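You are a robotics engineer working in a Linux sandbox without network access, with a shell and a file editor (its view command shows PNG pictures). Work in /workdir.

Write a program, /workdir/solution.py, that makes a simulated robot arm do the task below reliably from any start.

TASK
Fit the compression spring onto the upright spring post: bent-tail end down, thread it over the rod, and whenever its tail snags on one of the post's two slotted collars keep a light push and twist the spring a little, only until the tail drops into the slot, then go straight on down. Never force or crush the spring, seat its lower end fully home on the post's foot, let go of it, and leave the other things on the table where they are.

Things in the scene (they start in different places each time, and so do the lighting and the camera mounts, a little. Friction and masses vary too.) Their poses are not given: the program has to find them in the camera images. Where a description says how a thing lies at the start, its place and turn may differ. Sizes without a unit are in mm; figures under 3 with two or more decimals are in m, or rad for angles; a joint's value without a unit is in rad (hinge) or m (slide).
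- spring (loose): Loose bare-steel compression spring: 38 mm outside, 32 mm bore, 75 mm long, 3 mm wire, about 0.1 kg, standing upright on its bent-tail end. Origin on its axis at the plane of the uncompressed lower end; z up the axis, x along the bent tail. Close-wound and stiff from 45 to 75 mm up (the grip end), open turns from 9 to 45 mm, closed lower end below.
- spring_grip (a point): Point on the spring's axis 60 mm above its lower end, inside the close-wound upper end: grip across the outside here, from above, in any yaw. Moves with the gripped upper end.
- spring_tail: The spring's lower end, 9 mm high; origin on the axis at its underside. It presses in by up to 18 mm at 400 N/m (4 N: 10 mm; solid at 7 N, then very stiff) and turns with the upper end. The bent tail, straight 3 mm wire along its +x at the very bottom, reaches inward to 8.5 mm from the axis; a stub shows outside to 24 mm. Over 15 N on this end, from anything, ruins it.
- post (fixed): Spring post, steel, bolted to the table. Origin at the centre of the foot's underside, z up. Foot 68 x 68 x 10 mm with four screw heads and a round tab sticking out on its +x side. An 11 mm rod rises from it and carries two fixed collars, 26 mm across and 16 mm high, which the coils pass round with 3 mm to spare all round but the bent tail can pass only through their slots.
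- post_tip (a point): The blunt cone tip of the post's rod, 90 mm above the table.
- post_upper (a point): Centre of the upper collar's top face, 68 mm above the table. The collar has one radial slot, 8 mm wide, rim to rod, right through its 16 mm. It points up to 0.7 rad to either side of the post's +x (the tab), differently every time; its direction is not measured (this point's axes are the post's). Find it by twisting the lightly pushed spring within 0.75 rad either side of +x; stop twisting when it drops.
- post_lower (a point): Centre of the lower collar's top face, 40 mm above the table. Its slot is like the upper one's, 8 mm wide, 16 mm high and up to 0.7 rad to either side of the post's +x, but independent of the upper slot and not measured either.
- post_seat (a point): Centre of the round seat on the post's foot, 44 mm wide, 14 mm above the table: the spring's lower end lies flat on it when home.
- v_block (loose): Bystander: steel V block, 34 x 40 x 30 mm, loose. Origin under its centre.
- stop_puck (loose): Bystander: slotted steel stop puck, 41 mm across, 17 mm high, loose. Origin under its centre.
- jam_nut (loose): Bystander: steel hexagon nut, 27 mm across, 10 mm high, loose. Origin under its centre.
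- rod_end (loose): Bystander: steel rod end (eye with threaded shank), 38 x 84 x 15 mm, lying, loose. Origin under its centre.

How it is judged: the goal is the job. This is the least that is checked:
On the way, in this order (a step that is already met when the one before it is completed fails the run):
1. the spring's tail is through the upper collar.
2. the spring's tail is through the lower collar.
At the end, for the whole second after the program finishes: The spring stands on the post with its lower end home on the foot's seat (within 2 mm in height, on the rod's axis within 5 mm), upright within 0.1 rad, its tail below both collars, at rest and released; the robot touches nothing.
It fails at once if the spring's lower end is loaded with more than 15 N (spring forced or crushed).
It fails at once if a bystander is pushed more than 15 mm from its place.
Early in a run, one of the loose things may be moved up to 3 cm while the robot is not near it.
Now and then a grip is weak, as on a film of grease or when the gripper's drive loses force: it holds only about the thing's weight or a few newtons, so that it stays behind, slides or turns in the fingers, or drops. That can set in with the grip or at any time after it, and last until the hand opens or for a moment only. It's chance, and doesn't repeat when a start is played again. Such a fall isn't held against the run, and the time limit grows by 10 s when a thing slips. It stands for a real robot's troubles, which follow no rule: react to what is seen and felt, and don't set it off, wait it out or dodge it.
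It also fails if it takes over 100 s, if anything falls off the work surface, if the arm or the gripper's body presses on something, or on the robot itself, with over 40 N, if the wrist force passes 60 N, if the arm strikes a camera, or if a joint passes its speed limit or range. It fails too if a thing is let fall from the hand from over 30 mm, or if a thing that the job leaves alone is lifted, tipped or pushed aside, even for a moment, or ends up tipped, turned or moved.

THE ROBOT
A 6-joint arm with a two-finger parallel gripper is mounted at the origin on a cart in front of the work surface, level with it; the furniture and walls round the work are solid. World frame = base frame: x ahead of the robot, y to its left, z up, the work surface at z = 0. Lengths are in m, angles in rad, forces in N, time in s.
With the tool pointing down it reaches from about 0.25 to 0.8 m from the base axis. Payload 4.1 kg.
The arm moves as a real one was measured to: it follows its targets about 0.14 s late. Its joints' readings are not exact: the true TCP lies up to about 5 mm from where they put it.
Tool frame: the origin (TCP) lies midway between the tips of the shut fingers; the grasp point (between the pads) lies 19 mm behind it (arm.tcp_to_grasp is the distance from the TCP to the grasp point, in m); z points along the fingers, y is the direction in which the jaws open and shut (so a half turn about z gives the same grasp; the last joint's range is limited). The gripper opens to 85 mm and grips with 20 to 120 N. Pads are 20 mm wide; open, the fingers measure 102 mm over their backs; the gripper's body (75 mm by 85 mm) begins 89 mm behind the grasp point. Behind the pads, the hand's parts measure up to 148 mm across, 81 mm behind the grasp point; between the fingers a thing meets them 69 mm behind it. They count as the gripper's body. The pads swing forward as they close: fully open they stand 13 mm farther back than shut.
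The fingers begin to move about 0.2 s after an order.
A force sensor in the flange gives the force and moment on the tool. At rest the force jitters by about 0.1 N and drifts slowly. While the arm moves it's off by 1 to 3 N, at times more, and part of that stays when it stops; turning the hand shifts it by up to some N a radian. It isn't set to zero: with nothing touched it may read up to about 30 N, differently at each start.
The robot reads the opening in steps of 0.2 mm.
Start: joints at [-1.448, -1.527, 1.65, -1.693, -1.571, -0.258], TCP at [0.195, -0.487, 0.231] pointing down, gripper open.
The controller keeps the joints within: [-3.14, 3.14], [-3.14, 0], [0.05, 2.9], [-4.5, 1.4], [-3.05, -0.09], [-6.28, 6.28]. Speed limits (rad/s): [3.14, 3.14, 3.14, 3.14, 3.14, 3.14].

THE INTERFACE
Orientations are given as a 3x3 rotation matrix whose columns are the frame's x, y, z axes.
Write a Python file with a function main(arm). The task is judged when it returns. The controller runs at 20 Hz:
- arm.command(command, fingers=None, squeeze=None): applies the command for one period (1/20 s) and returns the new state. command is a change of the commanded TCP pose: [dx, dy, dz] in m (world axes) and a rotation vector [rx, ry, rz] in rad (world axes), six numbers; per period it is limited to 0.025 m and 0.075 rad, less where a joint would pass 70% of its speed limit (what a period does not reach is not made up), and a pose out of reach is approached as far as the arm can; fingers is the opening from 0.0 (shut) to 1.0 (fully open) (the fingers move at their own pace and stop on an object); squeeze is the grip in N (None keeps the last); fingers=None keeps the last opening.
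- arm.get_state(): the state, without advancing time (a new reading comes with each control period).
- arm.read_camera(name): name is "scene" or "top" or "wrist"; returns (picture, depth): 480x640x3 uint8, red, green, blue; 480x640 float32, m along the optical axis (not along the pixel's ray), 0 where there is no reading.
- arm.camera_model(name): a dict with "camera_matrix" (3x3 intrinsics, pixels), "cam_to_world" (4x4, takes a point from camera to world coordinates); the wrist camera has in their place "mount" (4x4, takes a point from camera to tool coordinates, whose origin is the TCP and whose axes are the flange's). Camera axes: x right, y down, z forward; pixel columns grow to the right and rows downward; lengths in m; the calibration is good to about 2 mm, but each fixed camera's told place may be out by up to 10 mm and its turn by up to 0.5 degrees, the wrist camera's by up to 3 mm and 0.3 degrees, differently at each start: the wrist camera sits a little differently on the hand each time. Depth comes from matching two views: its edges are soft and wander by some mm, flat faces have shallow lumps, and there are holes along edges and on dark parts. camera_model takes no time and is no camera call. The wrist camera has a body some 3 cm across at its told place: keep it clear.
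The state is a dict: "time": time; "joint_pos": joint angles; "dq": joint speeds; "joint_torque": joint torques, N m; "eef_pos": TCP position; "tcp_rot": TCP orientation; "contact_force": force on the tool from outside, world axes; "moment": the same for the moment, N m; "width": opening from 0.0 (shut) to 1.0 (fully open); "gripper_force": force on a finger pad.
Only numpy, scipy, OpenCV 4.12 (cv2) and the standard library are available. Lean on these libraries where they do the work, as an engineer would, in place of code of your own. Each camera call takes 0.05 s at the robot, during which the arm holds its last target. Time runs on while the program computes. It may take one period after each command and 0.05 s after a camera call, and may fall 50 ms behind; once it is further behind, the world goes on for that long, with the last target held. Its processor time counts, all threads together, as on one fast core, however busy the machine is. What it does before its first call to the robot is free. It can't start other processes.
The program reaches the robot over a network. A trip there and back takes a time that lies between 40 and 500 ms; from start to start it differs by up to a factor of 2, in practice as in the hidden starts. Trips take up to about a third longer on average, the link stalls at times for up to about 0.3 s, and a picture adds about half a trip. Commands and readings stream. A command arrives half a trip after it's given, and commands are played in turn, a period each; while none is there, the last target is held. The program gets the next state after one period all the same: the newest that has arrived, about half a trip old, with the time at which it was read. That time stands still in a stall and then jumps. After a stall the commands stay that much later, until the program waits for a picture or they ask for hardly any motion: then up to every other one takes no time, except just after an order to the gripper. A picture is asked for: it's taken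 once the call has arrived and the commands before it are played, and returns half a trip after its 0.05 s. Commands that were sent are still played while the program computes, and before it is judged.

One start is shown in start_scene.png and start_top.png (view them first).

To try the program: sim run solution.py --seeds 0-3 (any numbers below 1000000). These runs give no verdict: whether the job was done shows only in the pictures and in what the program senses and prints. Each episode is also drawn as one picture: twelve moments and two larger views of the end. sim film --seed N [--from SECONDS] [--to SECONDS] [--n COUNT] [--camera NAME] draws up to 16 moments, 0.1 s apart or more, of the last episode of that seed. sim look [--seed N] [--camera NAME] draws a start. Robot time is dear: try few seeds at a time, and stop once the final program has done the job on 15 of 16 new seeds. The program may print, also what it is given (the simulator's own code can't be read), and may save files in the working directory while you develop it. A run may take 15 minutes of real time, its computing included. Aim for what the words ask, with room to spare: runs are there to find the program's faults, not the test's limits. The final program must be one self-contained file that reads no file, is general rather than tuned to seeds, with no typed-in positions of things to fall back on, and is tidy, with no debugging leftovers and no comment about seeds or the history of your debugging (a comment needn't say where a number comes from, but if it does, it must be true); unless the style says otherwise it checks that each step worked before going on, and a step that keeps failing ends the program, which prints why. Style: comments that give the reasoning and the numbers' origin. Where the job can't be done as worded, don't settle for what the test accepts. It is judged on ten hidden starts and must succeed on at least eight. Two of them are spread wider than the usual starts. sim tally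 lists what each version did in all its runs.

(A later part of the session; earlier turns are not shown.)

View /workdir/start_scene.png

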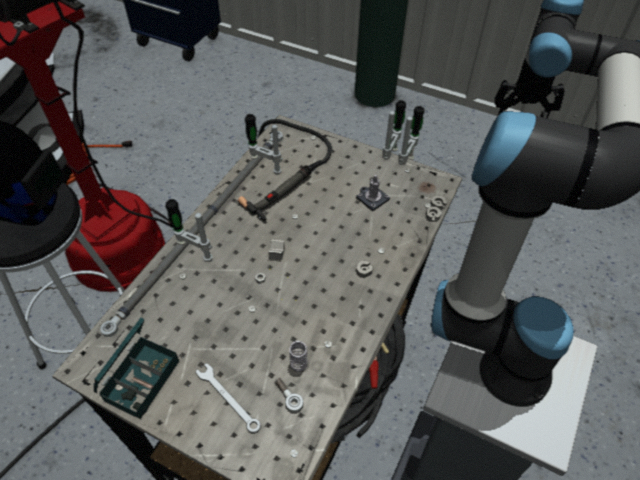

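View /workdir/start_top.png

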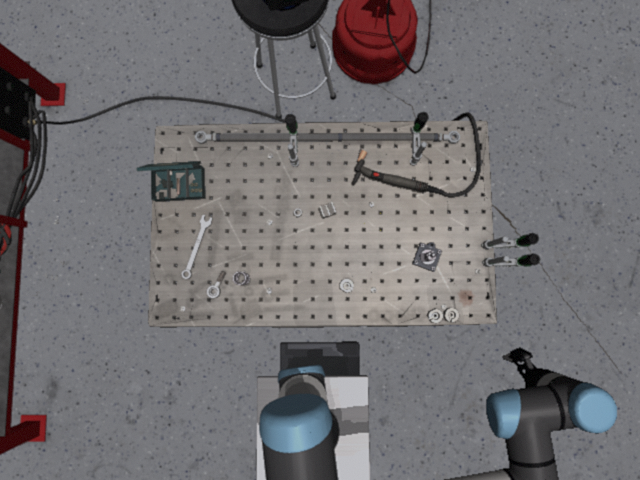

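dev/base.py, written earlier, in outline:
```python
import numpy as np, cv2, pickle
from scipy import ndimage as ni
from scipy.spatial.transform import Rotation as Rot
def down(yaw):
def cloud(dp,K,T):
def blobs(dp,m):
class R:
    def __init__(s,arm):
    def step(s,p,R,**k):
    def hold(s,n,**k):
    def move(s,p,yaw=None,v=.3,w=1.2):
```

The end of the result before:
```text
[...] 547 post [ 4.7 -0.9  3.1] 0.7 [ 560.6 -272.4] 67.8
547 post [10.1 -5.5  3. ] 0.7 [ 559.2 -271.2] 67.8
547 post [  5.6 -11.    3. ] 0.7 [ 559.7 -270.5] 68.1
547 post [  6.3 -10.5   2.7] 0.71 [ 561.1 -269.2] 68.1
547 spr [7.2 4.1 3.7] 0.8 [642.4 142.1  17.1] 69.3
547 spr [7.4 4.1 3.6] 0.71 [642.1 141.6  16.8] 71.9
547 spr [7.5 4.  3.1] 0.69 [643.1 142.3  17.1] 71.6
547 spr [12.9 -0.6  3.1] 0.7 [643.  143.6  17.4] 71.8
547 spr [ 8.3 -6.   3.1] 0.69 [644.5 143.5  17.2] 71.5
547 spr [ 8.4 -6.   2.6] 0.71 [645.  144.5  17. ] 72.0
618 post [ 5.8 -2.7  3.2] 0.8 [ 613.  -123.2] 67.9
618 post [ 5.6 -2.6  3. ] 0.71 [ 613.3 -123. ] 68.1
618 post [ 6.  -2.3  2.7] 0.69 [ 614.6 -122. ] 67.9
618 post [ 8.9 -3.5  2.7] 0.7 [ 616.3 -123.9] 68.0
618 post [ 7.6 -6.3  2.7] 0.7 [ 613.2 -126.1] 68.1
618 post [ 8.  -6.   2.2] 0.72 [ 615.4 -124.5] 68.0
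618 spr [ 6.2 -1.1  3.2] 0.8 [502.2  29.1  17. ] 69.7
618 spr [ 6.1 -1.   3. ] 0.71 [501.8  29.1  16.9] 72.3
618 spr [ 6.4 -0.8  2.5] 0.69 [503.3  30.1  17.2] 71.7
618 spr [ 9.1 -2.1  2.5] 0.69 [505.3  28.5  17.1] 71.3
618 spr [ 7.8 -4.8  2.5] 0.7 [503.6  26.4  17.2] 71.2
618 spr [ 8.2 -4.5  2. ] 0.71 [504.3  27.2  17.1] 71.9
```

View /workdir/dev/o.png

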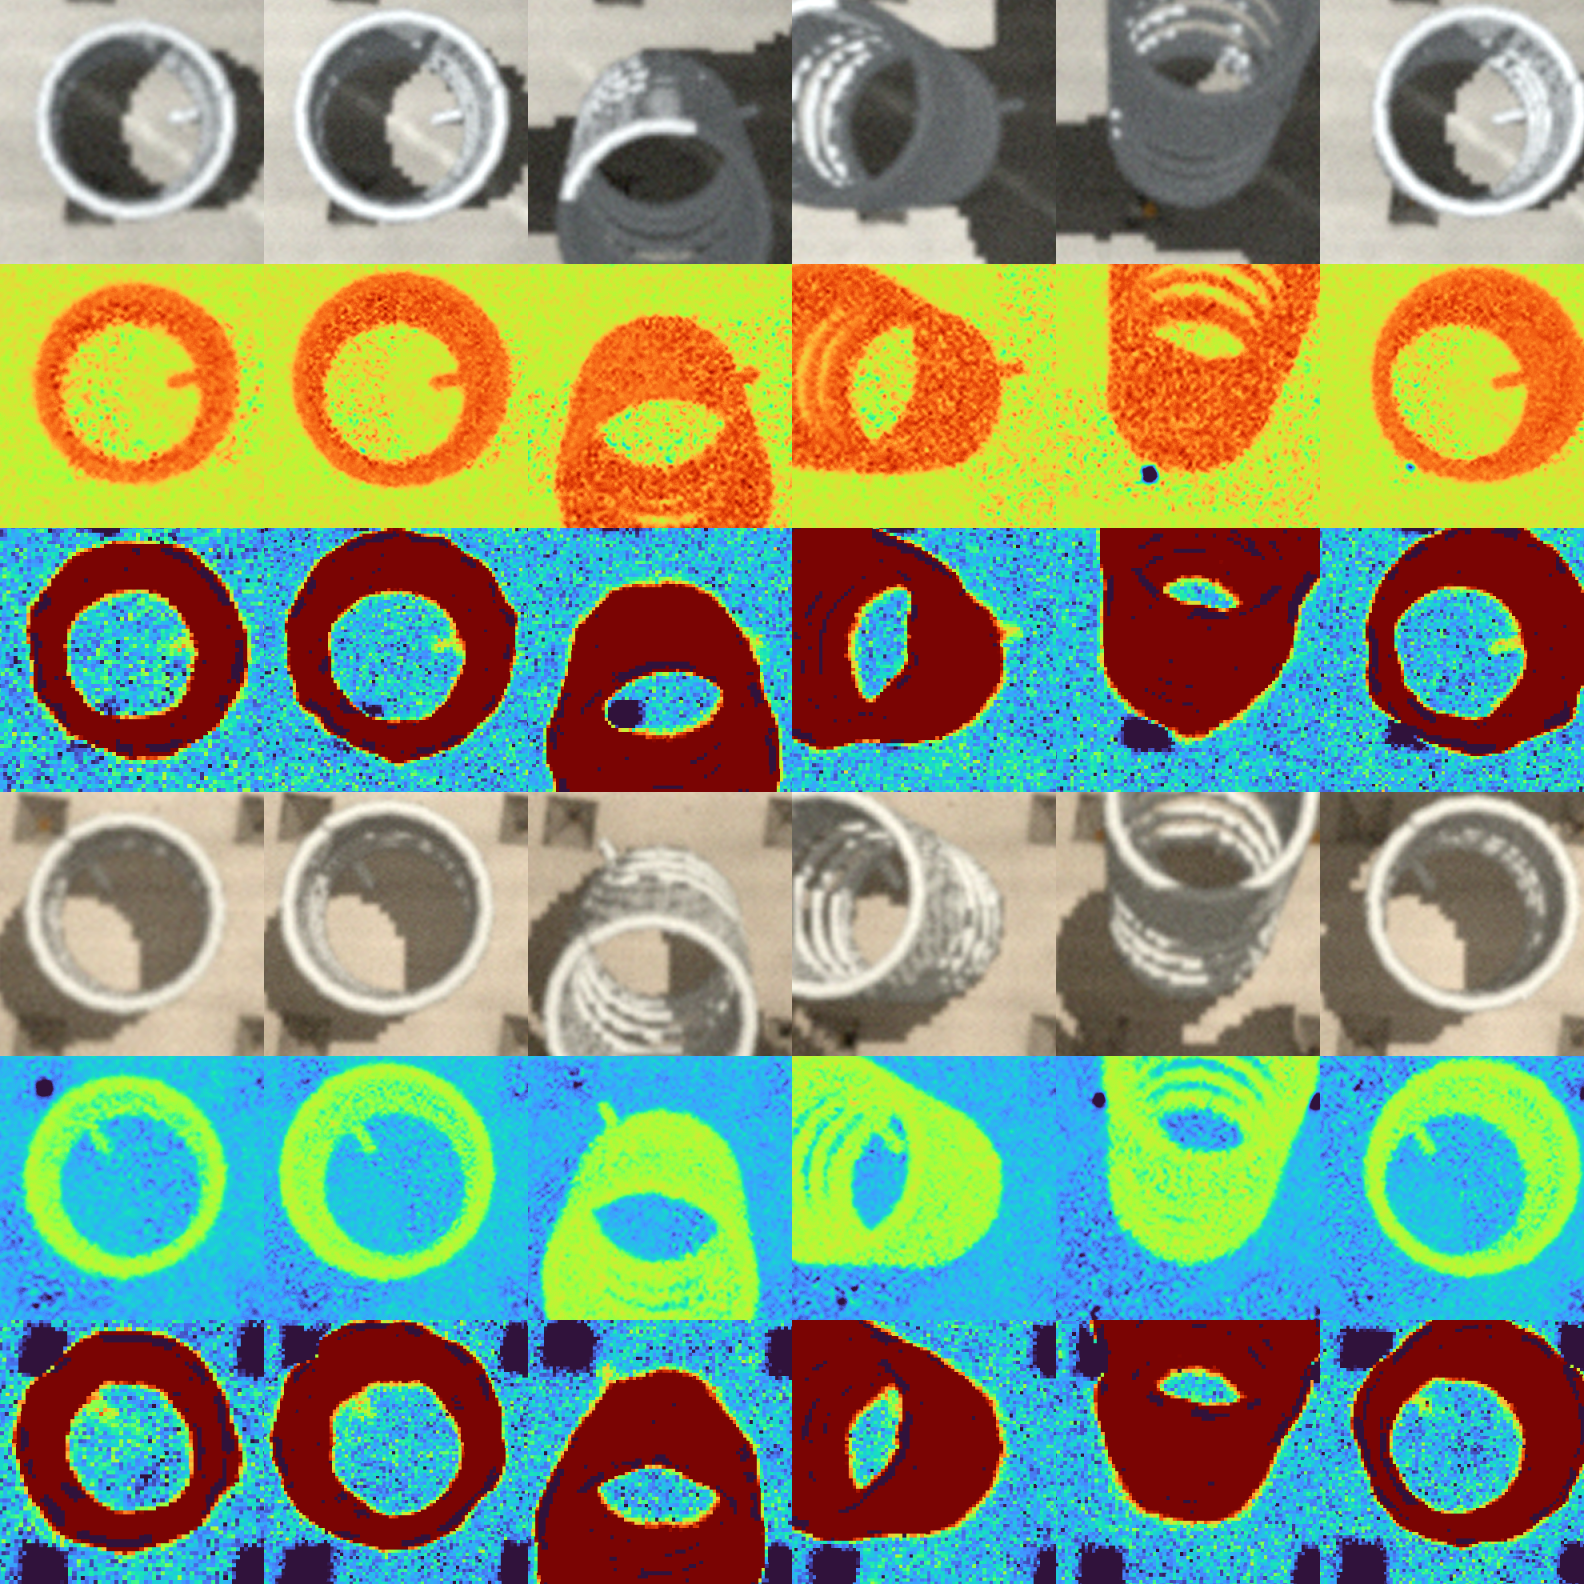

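```bash
cd /workdir; python3 -c "import matplotlib; print(matplotlib.__version__)"; cat > dev/plot.py <<'E'
import numpy as np,cv2
def plot(t,series,fn,W=1800,Hh=200):
    out=[]
    for name,Y in series:
        Y=np.asarray(Y,float).reshape(len(t),-1);im=np.full((Hh,W,3),255,'u1');lo,hi=Y.min(),Y.max();hi=max(hi,lo+1e-6)
        X=(t-t[0])/(t[-1]-t[0])*(W-70)+60
        for s in range(int(np.ceil(t[0])),int(t[-1])+1):
            x=int((s-t[0])/(t[-1]-t[0])*(W-70)+60);cv2.line(im,(x,0),(x,Hh),(225,)*3);cv2.putText(im,str(s),(x,Hh-2),0,.35,(0,0,0))
        for a in np.linspace(lo,hi,5):
            y=int(Hh-15-(a-lo)/(hi-lo)*(Hh-30));cv2.line(im,(60,y),(W,y),(225,)*3);cv2.putText(im,'%.3g'%a,(0,y),0,.4,(0,0,0))
        for k in range(Y.shape[1]):
            cv2.polylines(im,[np.c_[X,Hh-15-(Y[:,k]-lo)/(hi-lo)*(Hh-30)].astype(np.int32)],False,[(0,0,220),(0,160,0),(220,0,0)][k%3],1,cv2.LINE_AA)
        cv2.putText(im,name,(70,12),0,.5,(0,0,0));out.append(im)
    cv2.imwrite(fn,np.vstack(out))
E
cat > dev/v4.py <<'E'
import sys;sys.path.insert(0,'dev')
from base import *;from plot import plot
D=pickle.load(open('dev/c1_547.pkl','rb'));L=D['log']
t=np.array([l[2]['time'] for l in L]);F=np.array([l[2]['tcp_rot'].T@l[2]['contact_force'] for l in L]);M=np.array([l[2]['tcp_rot'].T@l[2]['moment'] for l in L])
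plot(t,[('p',[l[2]['eef_pos'] for l in L]),('q6',[l[2]['joint_pos'][5] for l in L]),('Fxy',F[:,:2]-F[0,:2]),('Fz',F[:,2]-F[0,2]),('M',M-M[0]),('err',[l[0]-l[2]['eef_pos'] for l in L])],'dev/o.png')
E
python3 dev/v4.py
```

View /workdir/dev/o.png

```text
Traceback (most recent call last):
  File "<string>", line 1, in <module>
    import matplotlib; print(matplotlib.__version__)
    ^^^^^^^^^^^^^^^^^
ModuleNotFoundError: No module named 'matplotlib'
```

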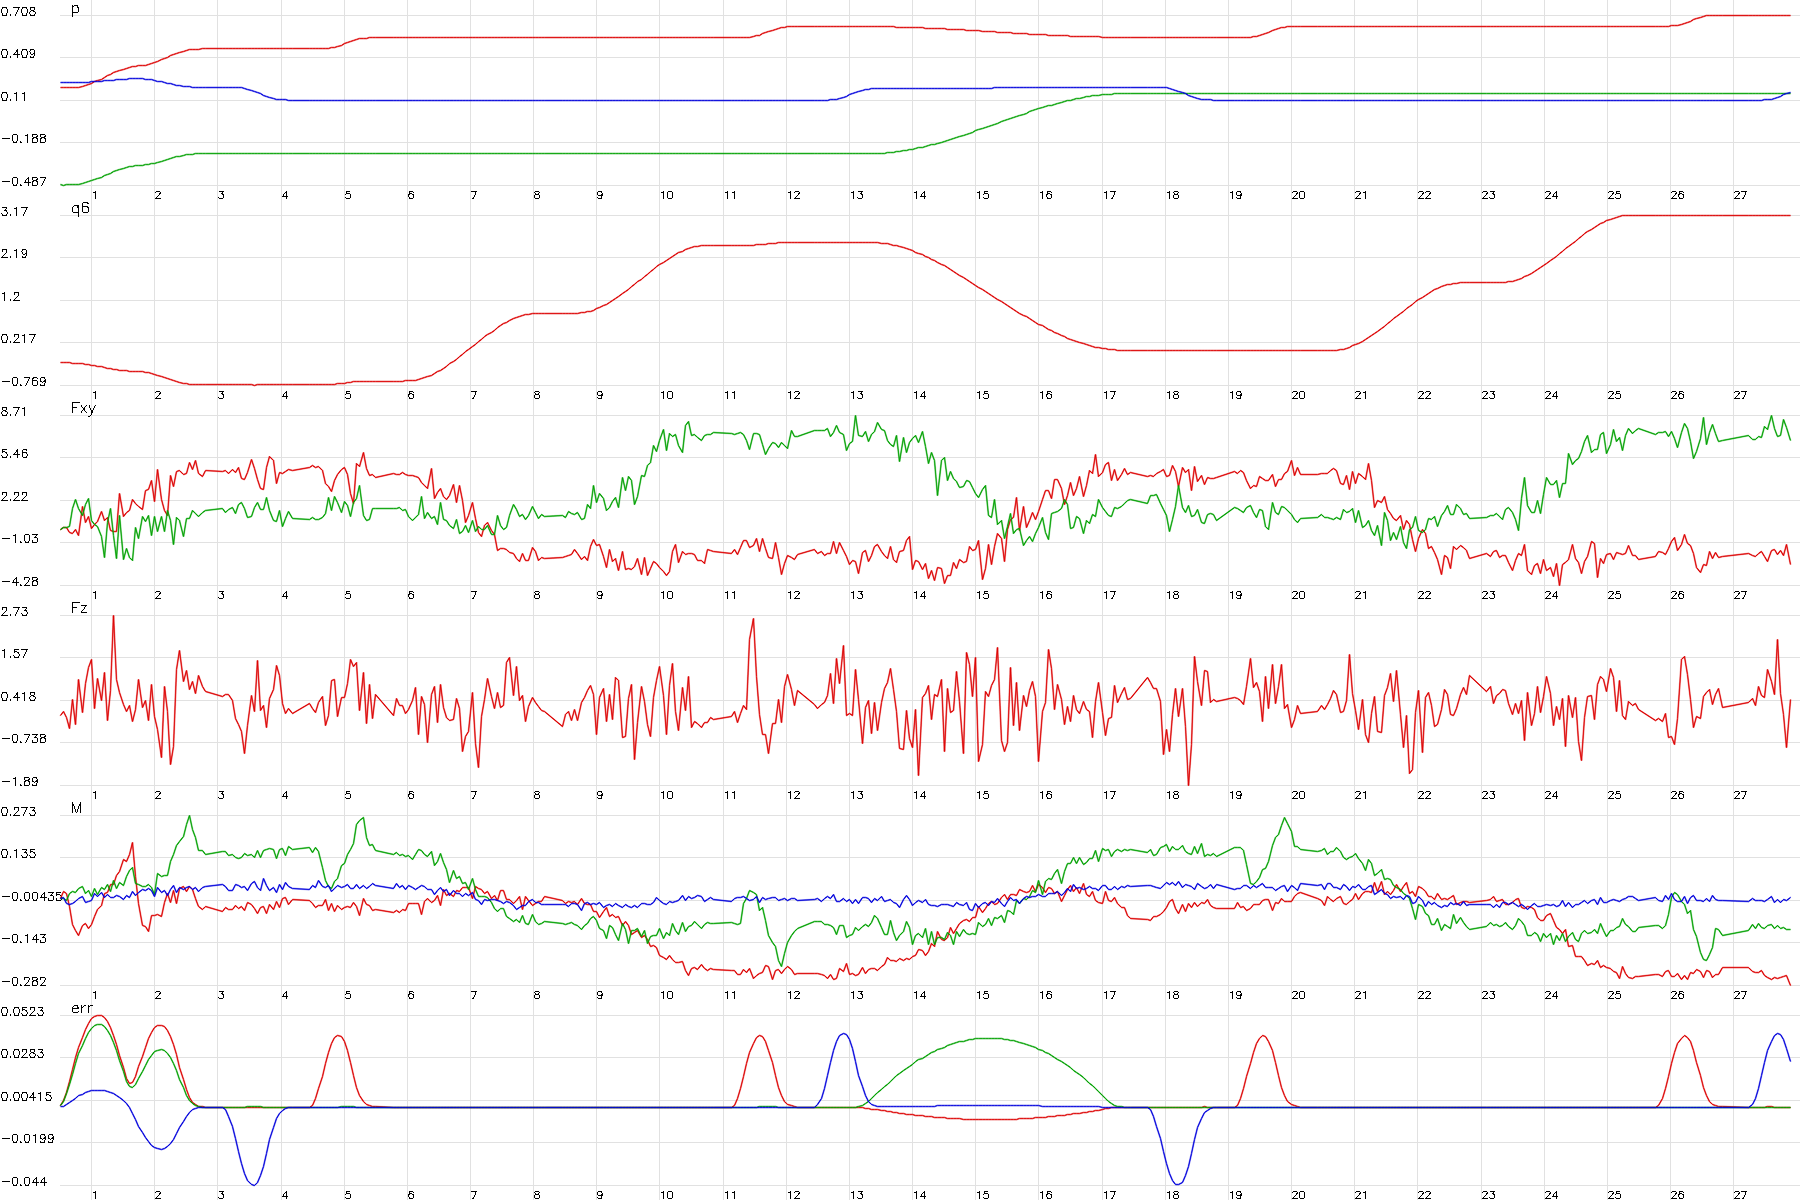

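```bash
cd /workdir; cat > dev/v5.py <<'E'
import sys;sys.path.insert(0,'dev')
from base import *
rows=[]
for f,cc,yaw in (('547',(.5584,-.2734),-.39),('618',(.6133,-.123),.33)):
    D=pickle.load(open(f'dev/c1_{f}.pkl','rb'));v=D['v'][1]
    T=np.eye(4);T[:3,:3]=v['s']['tcp_rot'];T[:3,3]=v['s']['eef_pos'];T=T@v['m']['mount'];K=v['m']['camera_matrix']
    P=cloud(v['dp'],K,T);ok=v['dp']>0
    d=np.linalg.norm(P[...,:2]-cc,axis=-1)
    Q=P[ok&(d<.15)&(abs(P[...,2])<.012)];w=np.ones(len(Q),bool)
    for i in range(5):
        c=np.linalg.lstsq(np.c_[Q[w,:2]-cc,np.ones(w.sum())],Q[w,2],rcond=None)[0]
        r=Q[:,2]-(Q[:,:2]-cc)@c[:2]-c[2];w=abs(r)<2.5*r[w].std()
    H=P[...,2]-(P[...,:2]-cc)@c[:2]-c[2]
    gx,gy=np.meshgrid(np.linspace(.06,-.06,601),np.linspace(.06,-.06,601),indexing='ij')
    W=np.stack([gx*np.cos(yaw)-gy*np.sin(yaw)+cc[0],gx*np.sin(yaw)+gy*np.cos(yaw)+cc[1],gx*0+c[2]+.013],-1);C=(W-T[:3,3])@T[:3,:3]@K.T;mx,my=(C[...,0]/C[...,2]).astype('f4'),(C[...,1]/C[...,2]).astype('f4')
    im=cv2.remap(v['im'],mx,my,cv2.INTER_CUBIC).astype(float)
    Hh=cv2.remap(np.where(ok,H,-1).astype('f4'),mx,my,cv2.INTER_NEAREST)
    ch=(im[...,2]-im[...,0])/(im.sum(-1)/3)
    g=cv2.GaussianBlur(im.mean(-1),(0,0),5)
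    for sx,sy in((1,1),(1,-1),(-1,1),(-1,-1),(1.5,0)):
        m=np.hypot(gx-.026*sx,gy-.026*sy)<.003;i=np.argmin(np.where(m,g,999));x,y=gx.flat[i],gy.flat[i];rr=np.hypot(gx-x,gy-y)
        print(f,x,y,[int(im[(rr>=a*.0005)&(rr<a*.0005+.0005)].mean()) for a in range(14)],[round(1000*float(np.median(Hh[(rr>=a*.001)&(rr<a*.001+.001)])),1) for a in range(8)])
    rows.append(np.hstack([im[...,::-1].clip(0,255).astype('u1'),cv2.applyColorMap(np.clip((ch+.25)/.5*255,0,255).astype('u1'),cv2.COLORMAP_TURBO),cv2.applyColorMap(np.clip((Hh+.002)/.02*255,0,255).astype('u1'),cv2.COLORMAP_TURBO)]))
cv2.imwrite('dev/o.png',np.vstack(rows))
E
python3 dev/v5.py
```

View /workdir/dev/o.png

```text
547 0.026799999999999997 0.026799999999999997 [37, 36, 38, 54, 90, 133, 163, 175, 173, 159, 131, 102, 87, 88] [15.4, 15.5, 15.4, 15.1, 14.4, 12.4, 10.5, 9.2]
547 0.0266 -0.02579999999999999 [41, 39, 39, 53, 85, 126, 155, 167, 166, 154, 129, 102, 87, 85] [15.2, 15.2, 15.1, 15.1, 14.2, 12.2, 10.5, 9.5]
547 -0.025599999999999998 0.027000000000000003 [36, 37, 41, 58, 96, 139, 167, 177, 174, 159, 132, 104, 90, 89] [15.8, 15.5, 15.3, 14.9, 14.3, 12.5, 10.3, 9.5]
547 -0.02579999999999999 -0.025399999999999992 [36, 36, 40, 57, 91, 129, 157, 168, 167, 153, 130, 105, 90, 87] [15.1, 15.1, 15.2, 15.1, 14.5, 12.9, 11.3, 10.3]
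547 0.0378 0.0010000000000000009 [37, 38, 37, 37, 38, 42, 51, 63, 74, 84, 89, 92, 94, 95] [11.1, 10.9, 10.7, 10.4, 10.4, 10.2, 10.1, 9.9]
618 0.026000000000000002 0.027200000000000002 [57, 58, 58, 64, 86, 116, 140, 152, 152, 142, 123, 105, 96, 97] [15.2, 15.4, 15.3, 14.8, 13.6, 11.6, 10.4, 9.5]
618 0.027200000000000002 -0.024999999999999994 [61, 60, 61, 68, 90, 122, 146, 156, 156, 144, 125, 108, 100, 100] [15.6, 15.1, 14.7, 14.3, 13.3, 11.3, 10.2, 9.2]
618 -0.026399999999999993 0.026000000000000002 [54, 53, 55, 66, 88, 118, 141, 151, 151, 141, 124, 107, 97, 95] [14.9, 14.8, 14.9, 14.5, 13.6, 11.7, 10.0, 8.8]
618 -0.0252 -0.0262 [62, 62, 62, 70, 91, 119, 141, 152, 152, 142, 124, 107, 99, 99] [15.5, 15.7, 15.3, 15.4, 14.7, 12.9, 11.0, 9.8]
618 0.0378 0.0020000000000000018 [60, 59, 59, 59, 60, 63, 69, 78, 86, 94, 100, 103, 104, 105] [10.5, 10.8, 10.8, 10.7, 10.6, 10.3, 10.1, 9.8]
/workdir/dev/v5.py:18: RuntimeWarning: invalid value encountered in divide
  ch=(im[...,2]-im[...,0])/(im.sum(-1)/3)
/workdir/dev/v5.py:23: RuntimeWarning: invalid value encountered in cast
  rows.append(np.hstack([im[...,::-1].clip(0,255).astype('u1'),cv2.applyColorMap(np.clip((ch+.25)/.5*255,0,255).astype('u1'),cv2.COLORMAP_TURBO),cv2.applyColorMap(np.clip((Hh+.002)/.02*255,0,255).astype('u1'),cv2.COLORMAP_TURBO)]))
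```

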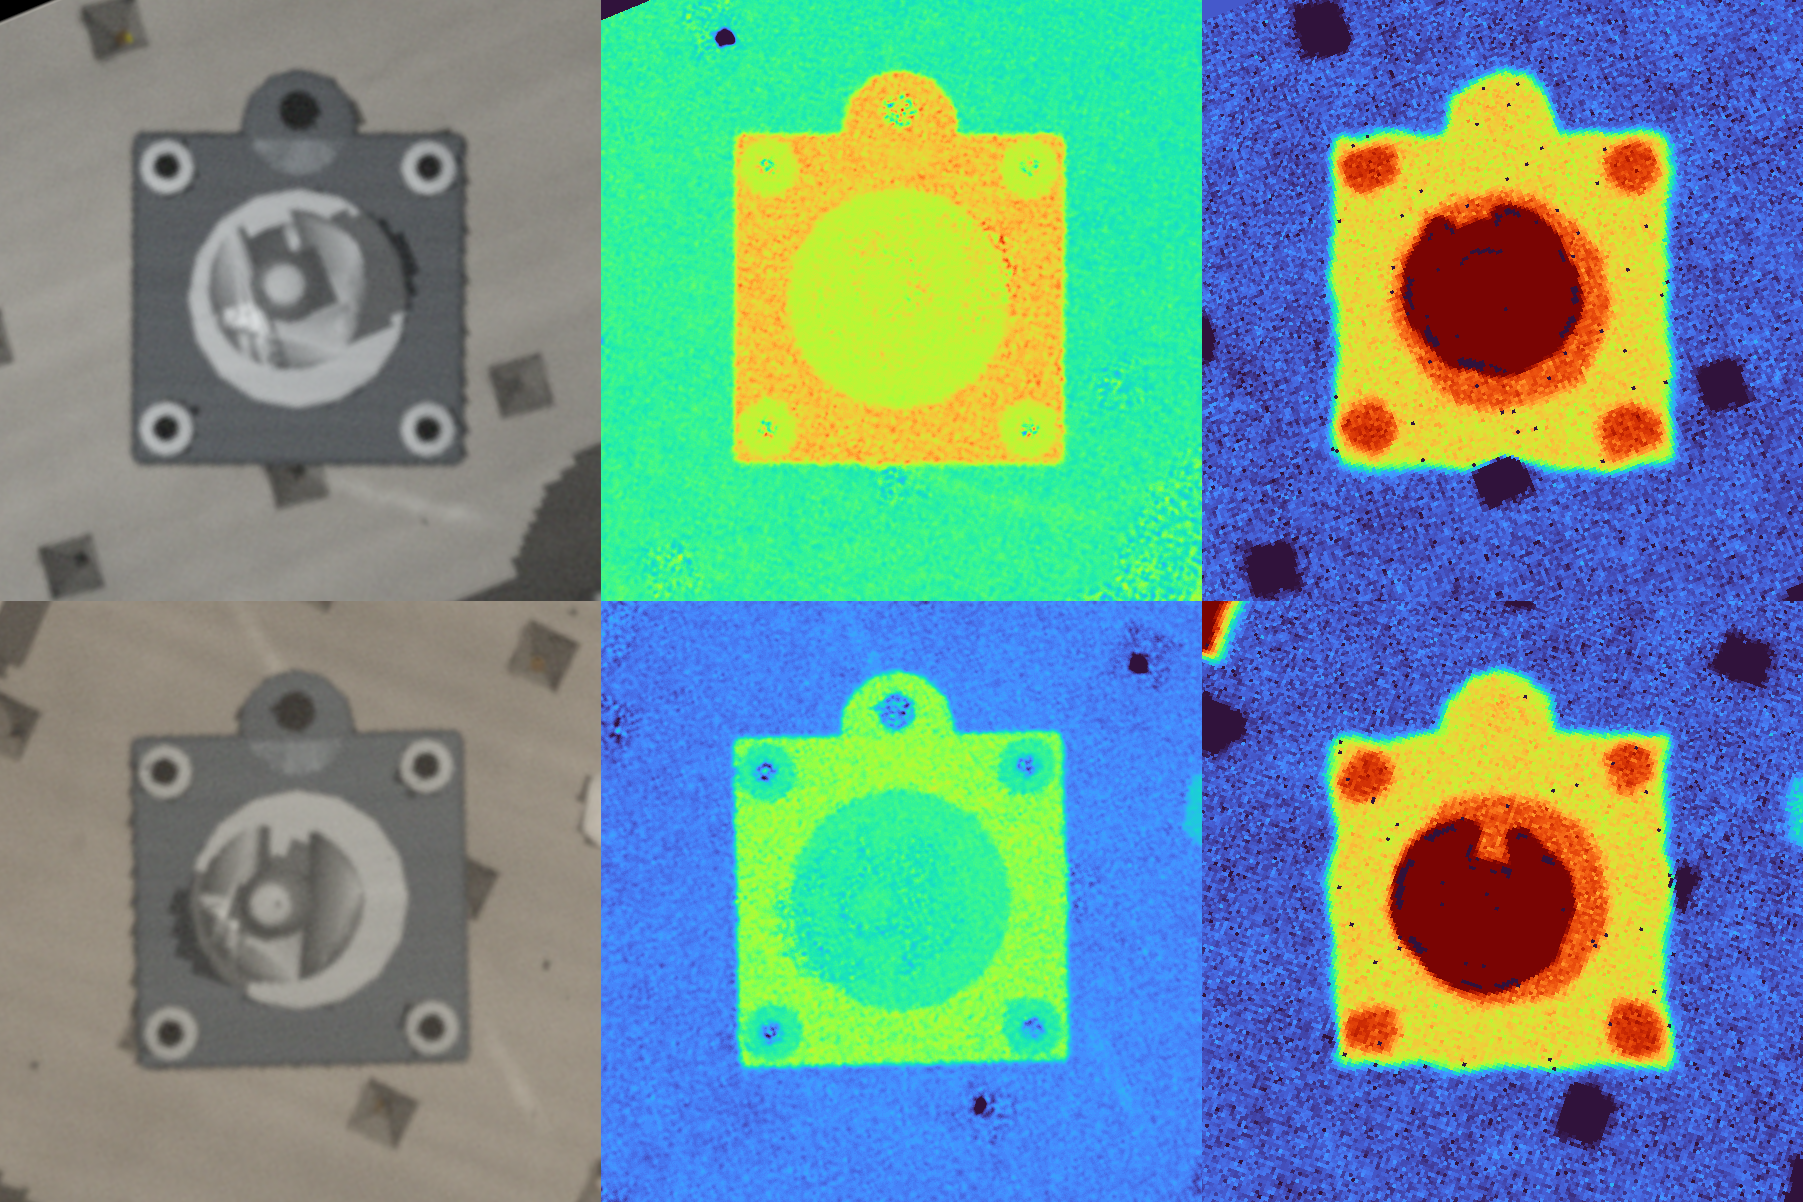

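```bash
cd /workdir; cat > dev/per.py <<'E'
import cv2
import numpy as np
from scipy import ndimage
from scipy.optimize import least_squares
from scipy.spatial.transform import Rotation

MM = 1e-3
UP = np.array([0.0, 0.0, 1.0])
COIL_R, SPRING_LENGTH = 17.5 * MM, 75 * MM
UPPER, LOWER, SEAT, TIP = 68 * MM, 40 * MM, 14 * MM, 90 * MM
SLOT_RANGE = 0.7
SCREWS = 26 * MM * np.array([[1, 1], [1, -1], [-1, 1], [-1, -1]])
SCREW_TOP = 15 * MM

class Failure(Exception):
    pass

def wrap(a):
    return (a + np.pi) % (2 * np.pi) - np.pi

def turn(a):
    return np.array([[np.cos(a), -np.sin(a)], [np.sin(a), np.cos(a)]])

def polar(centre, angle, along, across, z):
    angle, along, across, z = np.broadcast_arrays(angle, along, across, z)
    c, s = np.cos(angle), np.sin(angle)
    return np.stack([centre[0] + c * along - s * across, centre[1] + s * along + c * across, z], -1)

class View:
    def __init__(self, picture, depth, intrinsics, pose, pivot):
        self.K, self.depth, self.valid = intrinsics, depth, depth > 0
        v, u = np.indices(depth.shape, dtype=np.float32)
        local = np.dstack([(u - self.K[0, 2]) / self.K[0, 0], (v - self.K[1, 2]) / self.K[1, 1], np.ones_like(u)]) * depth[..., None]
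        rot, eye = pose[:3, :3], pose[:3, 3]
        pts = local[::4, ::4][self.valid[::4, ::4]] @ rot.T + eye
        pts = pts[np.abs(pts[:, 2]) < 0.03]
        design = np.c_[pts[:, :2] - pivot[:2], np.ones(len(pts))]
        keep = np.abs(pts[:, 2] - np.median(pts[:, 2])) < 0.008
        for _ in range(5):
            plane = np.linalg.lstsq(design[keep], pts[keep, 2], rcond=None)[0]
            off = pts[:, 2] - design @ plane
            keep = np.abs(off) < 2.5 * off[keep].std()
        level = Rotation.from_rotvec([-plane[1], plane[0], 0]).as_matrix()
        self.table, self.level = plane[2], level
        self.rot, self.eye = level @ rot, level @ (eye - pivot) + pivot - self.table * UP
        self.points = local @ self.rot.T + self.eye
        self.height = np.where(self.valid, self.points[..., 2], np.nan).astype(np.float32)
        rgb = picture.astype(np.float32)
        self.shade = np.log(rgb.mean(2) + 5)
        self.blue = (rgb[..., 2] - rgb[..., 0]) / (rgb.mean(2) + 5)

    def project(self, pts):
        c = (pts - self.eye) @ self.rot @ self.K.T
        return c[..., 0] / c[..., 2], c[..., 1] / c[..., 2], c[..., 2]

    def sample(self, image, pts, order=1):
        u, v, _ = self.project(pts)
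        return ndimage.map_coordinates(image, [v, u], order=order, mode="nearest")

    def clearance(self, pts):
        """How far behind each point the surface seen there lies (nan where no reading)."""
        seen = self.sample(self.depth, pts, order=0)
        return np.where(seen > 0, seen - self.project(pts)[2], np.nan)

    def near(self, xy, radius, low, high):
        pts = self.points[self.valid & (self.points[..., 2] > low) & (self.points[..., 2] < high)]
        return pts[np.linalg.norm(pts[:, :2] - xy, axis=1) < radius]

def mean(a, axis=None):
    ok = np.isfinite(a)
    return np.where(ok, a, 0).sum(axis) / np.maximum(ok.sum(axis), 1)

def rough_post(view, guess):
    top = view.near(guess, 0.045, 0.06, 0.095)
    if len(top) < 200:
        return None
    centre = np.median(top[:, :2], axis=0)
    angles = np.arange(0, 2 * np.pi, 0.02)[:, None]
    def raised(angle, radii):
        h = view.sample(view.height, polar(centre, angles + angle, np.array(radii) * MM, 0, 0.01), 0)
        return mean(np.where(np.isfinite(h), (h > 0.005) & (h < 0.02), np.nan), 1)
    radii = np.arange(30, 50)
    corners = sum(raised(np.pi / 4 + k * np.pi / 2 + d, radii) for k in range(4) for d in (-.1, 0, .1)) / 12
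    tab = sum(raised(d, radii[6:17]) for d in (-.12, 0, .12)) / 3
    best = np.argmax(3 * corners + tab)
    return centre, wrap(angles[best, 0]), corners[best], tab[best]

def find_screws(view, centre, yaw, reach=5 * MM):
    step = 0.25 * MM
    g = np.arange(-22, 23) * step
    r = np.hypot(*np.meshgrid(g, g))
    template = (np.clip((r - 1.6 * MM) / (1.4 * MM), 0, 1) - 0.6 * np.clip((r - 4.5 * MM) / (1.4 * MM), 0, 1)).astype(np.float32)
    n = int(reach / step)
    g = np.arange(-22 - n, 23 + n) * step
    gx, gy = np.meshgrid(g, g, indexing="ij")
    found = []
    for screw in SCREWS:
        at = centre + turn(yaw) @ screw
        patch = view.sample(view.shade, polar(at, 0, gx, gy, SCREW_TOP))
        match = cv2.matchTemplate(patch, template, cv2.TM_CCOEFF_NORMED)
        i = np.unravel_index(np.argmax(match), match.shape)
        found.append((screw, at + (np.array(i) - n) * step, match[i]))
    return found

def fit_ring(view, guess, low=0.05, high=0.085):
    pts = view.near(guess, 0.055, low, high)
    if len(pts) < 150:
        return None
    xy = pts[:, :2]
    fit = least_squares(lambda c: np.linalg.norm(xy - c, axis=1) - COIL_R, np.median(xy, axis=0), loss="cauchy", f_scale=2 * MM, x_scale=MM)
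    return fit.x, np.mean(np.abs(fit.fun) < 4 * MM), np.percentile(pts[:, 2], 95)

def tail_scores(view, centre, angles, along, z):
    a = angles[:, None, None]
    along = np.array(along)[None, :, None] * MM
    out = []
    for image, order in ((view.blue, 1), (np.clip(view.height, -0.001, 0.004), 0), (view.shade, 1)):
        on, left, right = (mean(view.sample(image, polar(centre, a, along, np.array(across) * MM, z), order), (1, 2)) for across in ((-.8, 0, .8), (2.6, 3.3, 4), (-2.6, -3.3, -4)))
        out.append(on - np.maximum(left, right) * .5 - (left + right) * .25)
    return out

def slot_scores(view, centre, angles, top):
    pts = polar(centre, angles[:, None, None], np.array([10.5, 11.5, 12.5])[:, None] * MM, 0, top - np.array([1, 3, 5, 7, 9]) * MM)
    return mean(np.clip(view.clearance(pts) / (4 * MM), 0, 1), (1, 2))
E
cat > dev/v6.py <<'E'
import sys;sys.path.insert(0,'dev')
from base import blobs,pickle
from per import *;from plot import plot
import time
S=[];A=np.arange(-np.pi,np.pi,.02)
for f in ('547','618'):
    D=pickle.load(open(f'dev/c1_{f}.pkl','rb'))
    b=blobs(D['scene'][0][1],D['scene'][1]);b.sort(key=lambda x:x[0][1]);V=[]
    for v in D['v']:
        T=np.eye(4);T[:3,:3]=v['s']['tcp_rot'];T[:3,3]=v['s']['eef_pos'];t=time.process_time()
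        V.append(View(v['im'],v['dp'],v['m']['camera_matrix'],T@v['m']['mount'],T[:3,3]))
    print(time.process_time()-t)
    c,y,*q=rough_post(V[1],b[0][0]);print(c,y,q,rough_post(V[0],b[0][0]),rough_post(V[7],b[1][0]));cs=[]
    for v in V[:6]:
        F=find_screws(v,c,y);a=np.array([x[0] for x in F]);bb=np.array([x[1] for x in F]);m=bb.mean(0);yy=np.angle(((bb-m)@[1,1j]*(a@[1,-1j])).sum())
        print((m*1e3).round(2),round(yy,3),np.round([x[2] for x in F],2),(np.linalg.norm(bb-m-a@turn(yy).T,axis=1)*1e3).round(2),round(v.table*1e3,2));cs.append(m)
    S+=[(f+'up',np.array([slot_scores(V[i],cs[i],A+y,UPPER) for i in(1,2,3)]).T),(f+'lo',np.array([slot_scores(V[i],cs[i],A+y,LOWER) for i in(1,2,3)]).T)]
    R=[fit_ring(v,b[1][0]) for v in V[6:]];print([((r[0]*1e3).round(1),round(r[1],2)) for r in R],fit_ring(V[1],b[0][0]))
    S+=[(f+'tail',np.array(tail_scores(V[7],R[1][0],A,np.arange(9.5,14.1,.75),.0015)).T/[.05,.002,.2])]
    S+=[(f+'stub',np.array(tail_scores(V[8],R[2][0],A,np.arange(20.5,23.6,.75),.0015)).T/[.05,.002,.2])]
plot(A,S,'dev/o.png',W=1200,Hh=150)
E
python3 dev/v6.py
```

View /workdir/dev/o.png

```text
0.10066026400000005
[ 0.55737475 -0.27319629] -0.3831853071795859 [np.float64(0.7625000000000001), np.float64(0.9393939393939394)] (array([ 0.55659597, -0.27260684]), np.float64(-0.3631853071795863), np.float64(0.75), np.float64(0.9696969696969697)) (array([0.64542601, 0.14113992]), np.float64(-2.9831853071795855), np.float64(0.0), np.float64(0.030303030303030304))
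[ 558.5  -272.32] -0.394 [0.96 0.95 0.95 0.94] [0.03 0.03 0.03 0.03] 3.34
[ 558.75 -272.82] -0.394 [0.97 0.96 0.97 0.96] [0.03 0.03 0.03 0.03] 3.1
[ 558.94 -271.82] -0.393 [0.96 0.91 0.68 0.73] [0.21 0.03 0.1  0.09] 3.18
[ 559.56 -269.88] -0.392 [0.92 0.92 0.92 0.73] [0.06 0.16 0.07 0.21] 3.17
[ 561.62 -270.45] -0.393 [0.87 0.74 0.73 0.78] [0.14 0.2  0.14 0.16] 3.14
[ 561.75 -269.32] -0.394 [0.96 0.91 0.96 0.94] [0.03 0.03 0.03 0.03] 3.31
[(array([641.4, 141.5]), np.float64(1.0)), (array([641.6, 141.5]), np.float64(1.0)), (array([643. , 142.1]), np.float64(0.97)), (array([642.4, 143.5]), np.float64(0.96)), (array([644. , 143.7]), np.float64(0.96)), (array([644.5, 145. ]), np.float64(0.99))] (array([ 0.54524861, -0.26571858]), np.float64(0.4151957022256332), np.float64(0.08069270333651686))
0.07734903700000029
[ 0.6121367 -0.1236923] 0.3599999999999999 [np.float64(0.7426413255360623), np.float64(1.0)] (array([ 0.61198541, -0.12362636]), np.float64(0.3599999999999999), np.float64(0.7583333333333333), np.float64(1.0)) (array([0.50735356, 0.03113365]), np.float64(0.0), np.float64(0.0), np.float64(0.0))
[ 612.82 -122.13] 0.352 [0.94 0.95 0.94 0.95] [0.08 0.09 0.09 0.1 ] 2.85
[ 613.07 -122.38] 0.352 [0.95 0.96 0.95 0.95] [0.08 0.09 0.09 0.1 ] 2.61
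[ 613.2  -121.38] 0.351 [0.92 0.94 0.72 0.8 ] [0.21 0.17 0.14 0.24] 2.72
[ 616.07 -122.57] 0.354 [0.64 0.93 0.88 0.93] [0.11 0.12 0.08 0.04] 2.69
[ 615.01 -125.57] 0.35 [0.91 0.88 0.93 0.81] [0.05 0.05 0.21 0.23] 2.68
[ 615.01 -124.57] 0.353 [0.86 0.93 0.96 0.95] [0.15 0.29 0.1  0.1 ] 2.87
[(array([501.4,  29.2]), np.float64(1.0)), (array([501.4,  29.1]), np.float64(1.0)), (array([503.3,  30.1]), np.float64(0.95)), (array([504.8,  28.3]), np.float64(0.96)), (array([503. ,  26.7]), np.float64(0.95)), (array([503.9,  27.5]), np.float64(0.99))] (array([ 0.62490862, -0.11946666]), np.float64(0.5011895321173672), np.float64(0.08073888184583333))
```

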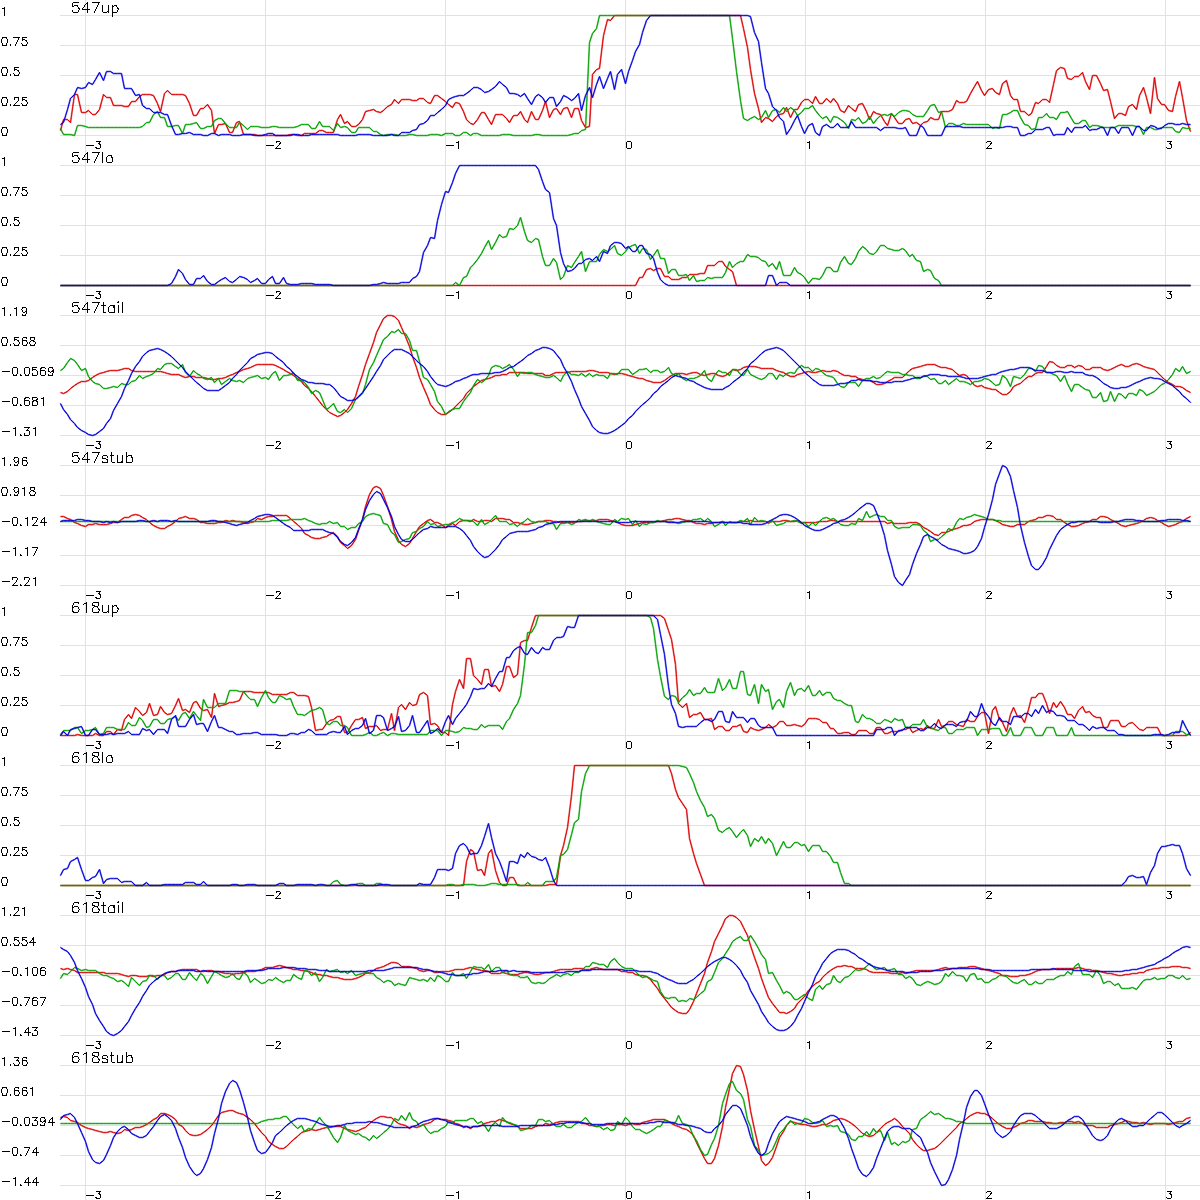

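```bash
cd /workdir; (cat dev/base.py dev/per.py; cat <<'E'
def mkview(v,e=np.zeros(2)):
    T=np.eye(4);T[:3,:3]=v['s']['tcp_rot'];T[:3,3]=v['s']['eef_pos'];M=v['m']['mount'].copy();M[:2,3]-=e
    return View(v['im'],v['dp'],v['m']['camera_matrix'],T@M,T[:3,3])
def pfit(v,c,y):
    F=find_screws(v,c,y);a=np.array([x[0] for x in F]);bb=np.array([x[1] for x in F]);m=bb.mean(0);return m,np.angle(((bb-m)@[1,1j]*(a@[1,-1j])).sum())
def main(arm):
    r=R(arm);D={'v':[]}
    def snap(tag,e=np.zeros(2)):
        v=r.snap();v['tag']=tag;v['e']=e;D['v'].append(v);print(tag,r.s['time'],r.s['contact_force'].round(2),round(r.s['width'],3),r.s['gripper_force']);return mkview(v,e)
    def fz():
        r.hold(10);return np.mean([r.step(r.p,r.R)['contact_force'][2] for i in range(5)])
    for n in('top','scene'): D[n]=(arm.read_camera(n),arm.camera_model(n))
    b=blobs(D['scene'][0][1],D['scene'][1]);print(b)
    b.sort(key=lambda x:x[0][1])
    r.move([.35,-.35,.26],0-.6);r.move(np.r_[b[0][0]-[.078,0],.2],0);r.move(np.r_[b[0][0]-[.078,0],.11],0)
    v=snap('post');c,y,*_=rough_post(v,b[0][0]);c,y=pfit(v,c,y);A=np.arange(-1.2,1.2,.02);up=slot_scores(v,c,A+y,UPPER);lo=0;ms=[];Rs=[]
    for d in(-.8,.8):
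        r.move(np.r_[c,.11],y+d);v=snap('obl');m,_=pfit(v,c,y);ms.append(m);Rs.append(r.R[:2,:2]);lo=np.maximum(lo,slot_scores(v,m,A+y,LOWER))
    sol=np.linalg.solve(np.block([[np.eye(2),Rs[0]],[np.eye(2),Rs[1]]]),np.r_[ms[0],ms[1]]);c,e=sol[:2],sol[2:];zt=v.table
    up,lo=[A[np.argmax(ndimage.uniform_filter1d(x,39,mode='constant'))] for x in(up,lo)];print('post',c,y,e,up,lo,zt)
    r.move(np.r_[b[1][0]-[.078,0],.125],0);v=snap('spr',e);s=fit_ring(v,b[1][0])[0]
    r.move(np.r_[s-(v.eye[:2]-r.p[:2]),.09],0);v=snap('spr2',e);s=fit_ring(v,s)[0]
    A=np.arange(-np.pi,np.pi,.02);t=tail_scores(v,s,A,np.arange(9.5,14.1,.75),.0015);ta=A[np.argmax(t[0]/.05+t[1]/.002)];print('spring',s,ta)
    r.move(np.r_[s,.095],ta);v=snap('pre',e)
    gz=v.table+.041
    r.move(np.r_[s,gz],v=.1);snap('open',e);r.hold(25,fingers=0,squeeze=40);snap('closed',e)
    r.move(np.r_[s,gz+.11],v=.15);snap('lift',e)
    r.move(np.r_[c,zt+.041+.105],y+up,v=.25);snap('hover',e);f0=fz()
    def to(z): r.move(np.r_[c,zt+.0435+z],v=.03)
    to(.078);print(fz()-f0);snap('78',e)
    to(.060);f=fz()-f0;print(f);snap('60',e)
    if f<1.5:
        to(.045);snap('45',e);to(.031);f=fz()-f0;print(f);snap('31',e)
        sg=np.sign(lo-up)
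        for i in range(12):
            if f<1.5:break
            r.move(r.p,r.yaw+sg*.12,w=.4);f=fz()-f0;print(r.yaw-y,f);snap('tw',e)
        if f<1.5:
            to(.02);print(fz()-f0);snap('20',e);to(.009);print(fz()-f0);snap('9',e);to(.0115);r.hold(20,fingers=1);snap('rel',e);r.move(r.p+[0,0,.07],v=.1);snap('end',e)
    D['log']=r.log
    pickle.dump(D,open('/workdir/dev/c2_%d.pkl'%(b[0][0][0]*1000),'wb'))
E
) > dev/cap2.py; sim run dev/cap2.py --seeds 0,2
```

```text
seed 0: ran (53.03 s, 0.07 s of it while the program computed)
  peaks (forces smoothed over 0.04 s; joint_speed as a share of its limit): {'wrist_N': 3.3, 'joint_speed': 0.4}
  printed:
    [(array([ 0.54756907, -0.26757555]), np.float64(0.07033315006339479), np.int64(116)), (array([0.62993706, 0.15456683]), np.float64(0.05678851047773195), np.int64(238))]
    post 3.7167 [ -2.01   6.25 -13.48] 1.0 0.0
    obl 5.8917 [  3.75   7.92 -13.85] 1.0 0.0
    obl 8.6167 [ -2.67   3.38 -12.95] 1.0 0.0
    post [ 0.56027193 -0.27107571] -0.3939097087261985 [-0.00139121  0.00062541] 0.28000000000000136 -0.7199999999999995 0.003162120178503998
    spr 11.4417 [ -1.76   5.19 -14.35] 1.0 0.0
    spr2 12.5667 [ -1.59   6.5  -13.49] 1.0 0.0
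    spring [0.64322775 0.1421372 ] -1.3015926535897915
    pre 14.8917 [  4.33   7.76 -13.56] 1.0 0.0
    open 16.3583 [  4.75   8.81 -13.27] 1.0 0.0
    closed 18.2833 [  4.66   8.68 -13.11] 0.42 42.44787234820251
    lift 20.0583 [  5.     8.15 -14.01] 0.42 42.38861997913773
    hover 23.2833 [ -0.87   6.21 -13.96] 0.42 42.44660325908626
    0.6567352075891826
    78 26.7083 [ -0.62   6.07 -13.82] 0.42 42.44330756471754
    -0.04816328510999668
    60 29.1 [ -1.32   6.42 -13.98] 0.42 42.440341276305844
    45 30.6583 [ -0.08   6.07 -13.73] 0.42 42.43885217609204
    3.8965400680377282
    31 32.8333 [ -1.55   6.81 -10.31] 0.42 42.75155913470371
    0.16000000000000136 2.9845300313819703
    tw 34.7083 [ -0.4    7.6  -10.95] 0.42 42.71157098439289
    0.04000000000000137 3.269533945430908
    tw 36.5833 [  0.23   7.16 -10.51] 0.42 42.6984235283453
    -0.07999999999999863 3.774179404003208
    tw 38.4583 [  1.32   7.39 -10.26] 0.42 42.72993406135356
    -0.19999999999999857 3.443772718399998
    tw 40.3333 [  1.51   8.88 -10.77] 0.42 42.732076562024304
    -0.31999999999999856 3.194948838588351
    tw 42.2083 [  2.47   8.81 -11.04] 0.42 42.74398521021794
    -0.43999999999999856 -0.0027167472573008666
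    tw 44.0833 [  1.28   6.92 -14.04] 0.42 42.46368492258625
    -0.4227384925166433
    20 46.0583 [  2.7    7.81 -14.34] 0.42 42.4291258791709
    2.17747926611554
    9 48.0333 [  2.27   8.88 -12.01] 0.42 42.59425198302779
    rel 49.8583 [  2.81   8.38 -13.43] 1.0 0.0
    end 51.5917 [  2.94   9.04 -13.99] 1.0 0.0
seed 2: ran (41.03 s, 0.06 s of it while the program computed)
  peaks (forces smoothed over 0.04 s; joint_speed as a share of its limit): {'wrist_N': 1.51, 'joint_speed': 0.39}
  printed:
    [(array([ 0.59139142, -0.18903092]), np.float64(0.0731346788859186), np.int64(145)), (array([0.52021024, 0.22613116]), np.float64(0.05868967805017076), np.int64(208))]
    post 4.0083 [ -0.15  -1.74 -10.7 ] 1.0 0.0
    obl 6.125 [ -0.47  -3.06 -10.99] 1.0 0.0
    obl 8.85 [ -0.62  -1.6  -11.95] 1.0 0.0
    post [ 0.59601521 -0.19713054] -0.33697121874671115 [-0.00136903  0.00057193] -0.6199999999999994 -0.4799999999999993 0.0036306342842228963
    spr 11.8167 [ -0.54  -2.36 -11.69] 1.0 0.0
    spr2 12.95 [ -0.73  -2.41 -11.22] 1.0 0.0
    spring [0.53639752 0.22853434] -0.021592653589790345
    pre 14.2667 [ -0.59  -1.29 -11.99] 1.0 0.0
    open 15.7333 [ -0.    -1.26 -10.41] 1.0 0.0
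    closed 17.65 [-1.000e-02 -1.370e+00 -1.079e+01] 0.42 42.48929229564965
    lift 19.4833 [ -0.78  -1.12 -13.21] 0.42 42.43307542987168
    hover 22.7417 [ -0.39  -3.59 -12.77] 0.42 42.46324620209634
    0.02425865421973583
    78 26.175 [  0.07  -3.16 -12.66] 0.42 42.463317923247814
    0.5274864750013251
    60 28.4917 [ -0.82  -2.93 -12.34] 0.42 42.46362833306193
    45 29.9583 [ -0.86  -3.3  -11.99] 0.42 42.46401071548462
    0.40160804706268394
    31 32.075 [ -0.02  -3.09 -12.3 ] 0.42 42.46409042738378
    0.5077658735985473
    20 34.1 [ -0.3   -2.66 -12.1 ] 0.42 42.463609389960766
    2.4230150986281895
    9 36.0833 [ -1.17  -3.08 -10.33] 0.42 42.629874888807535
    rel 37.8917 [ -0.66  -3.34 -11.39] 1.0 0.0
    end 39.6167 [ -0.37  -3.58 -12.18] 1.0 0.0
seed 0 drawn, picture: /workdir/pics/film_7_0.png
seed 2 drawn, picture: /workdir/pics/film_7_2.png
2 run
```

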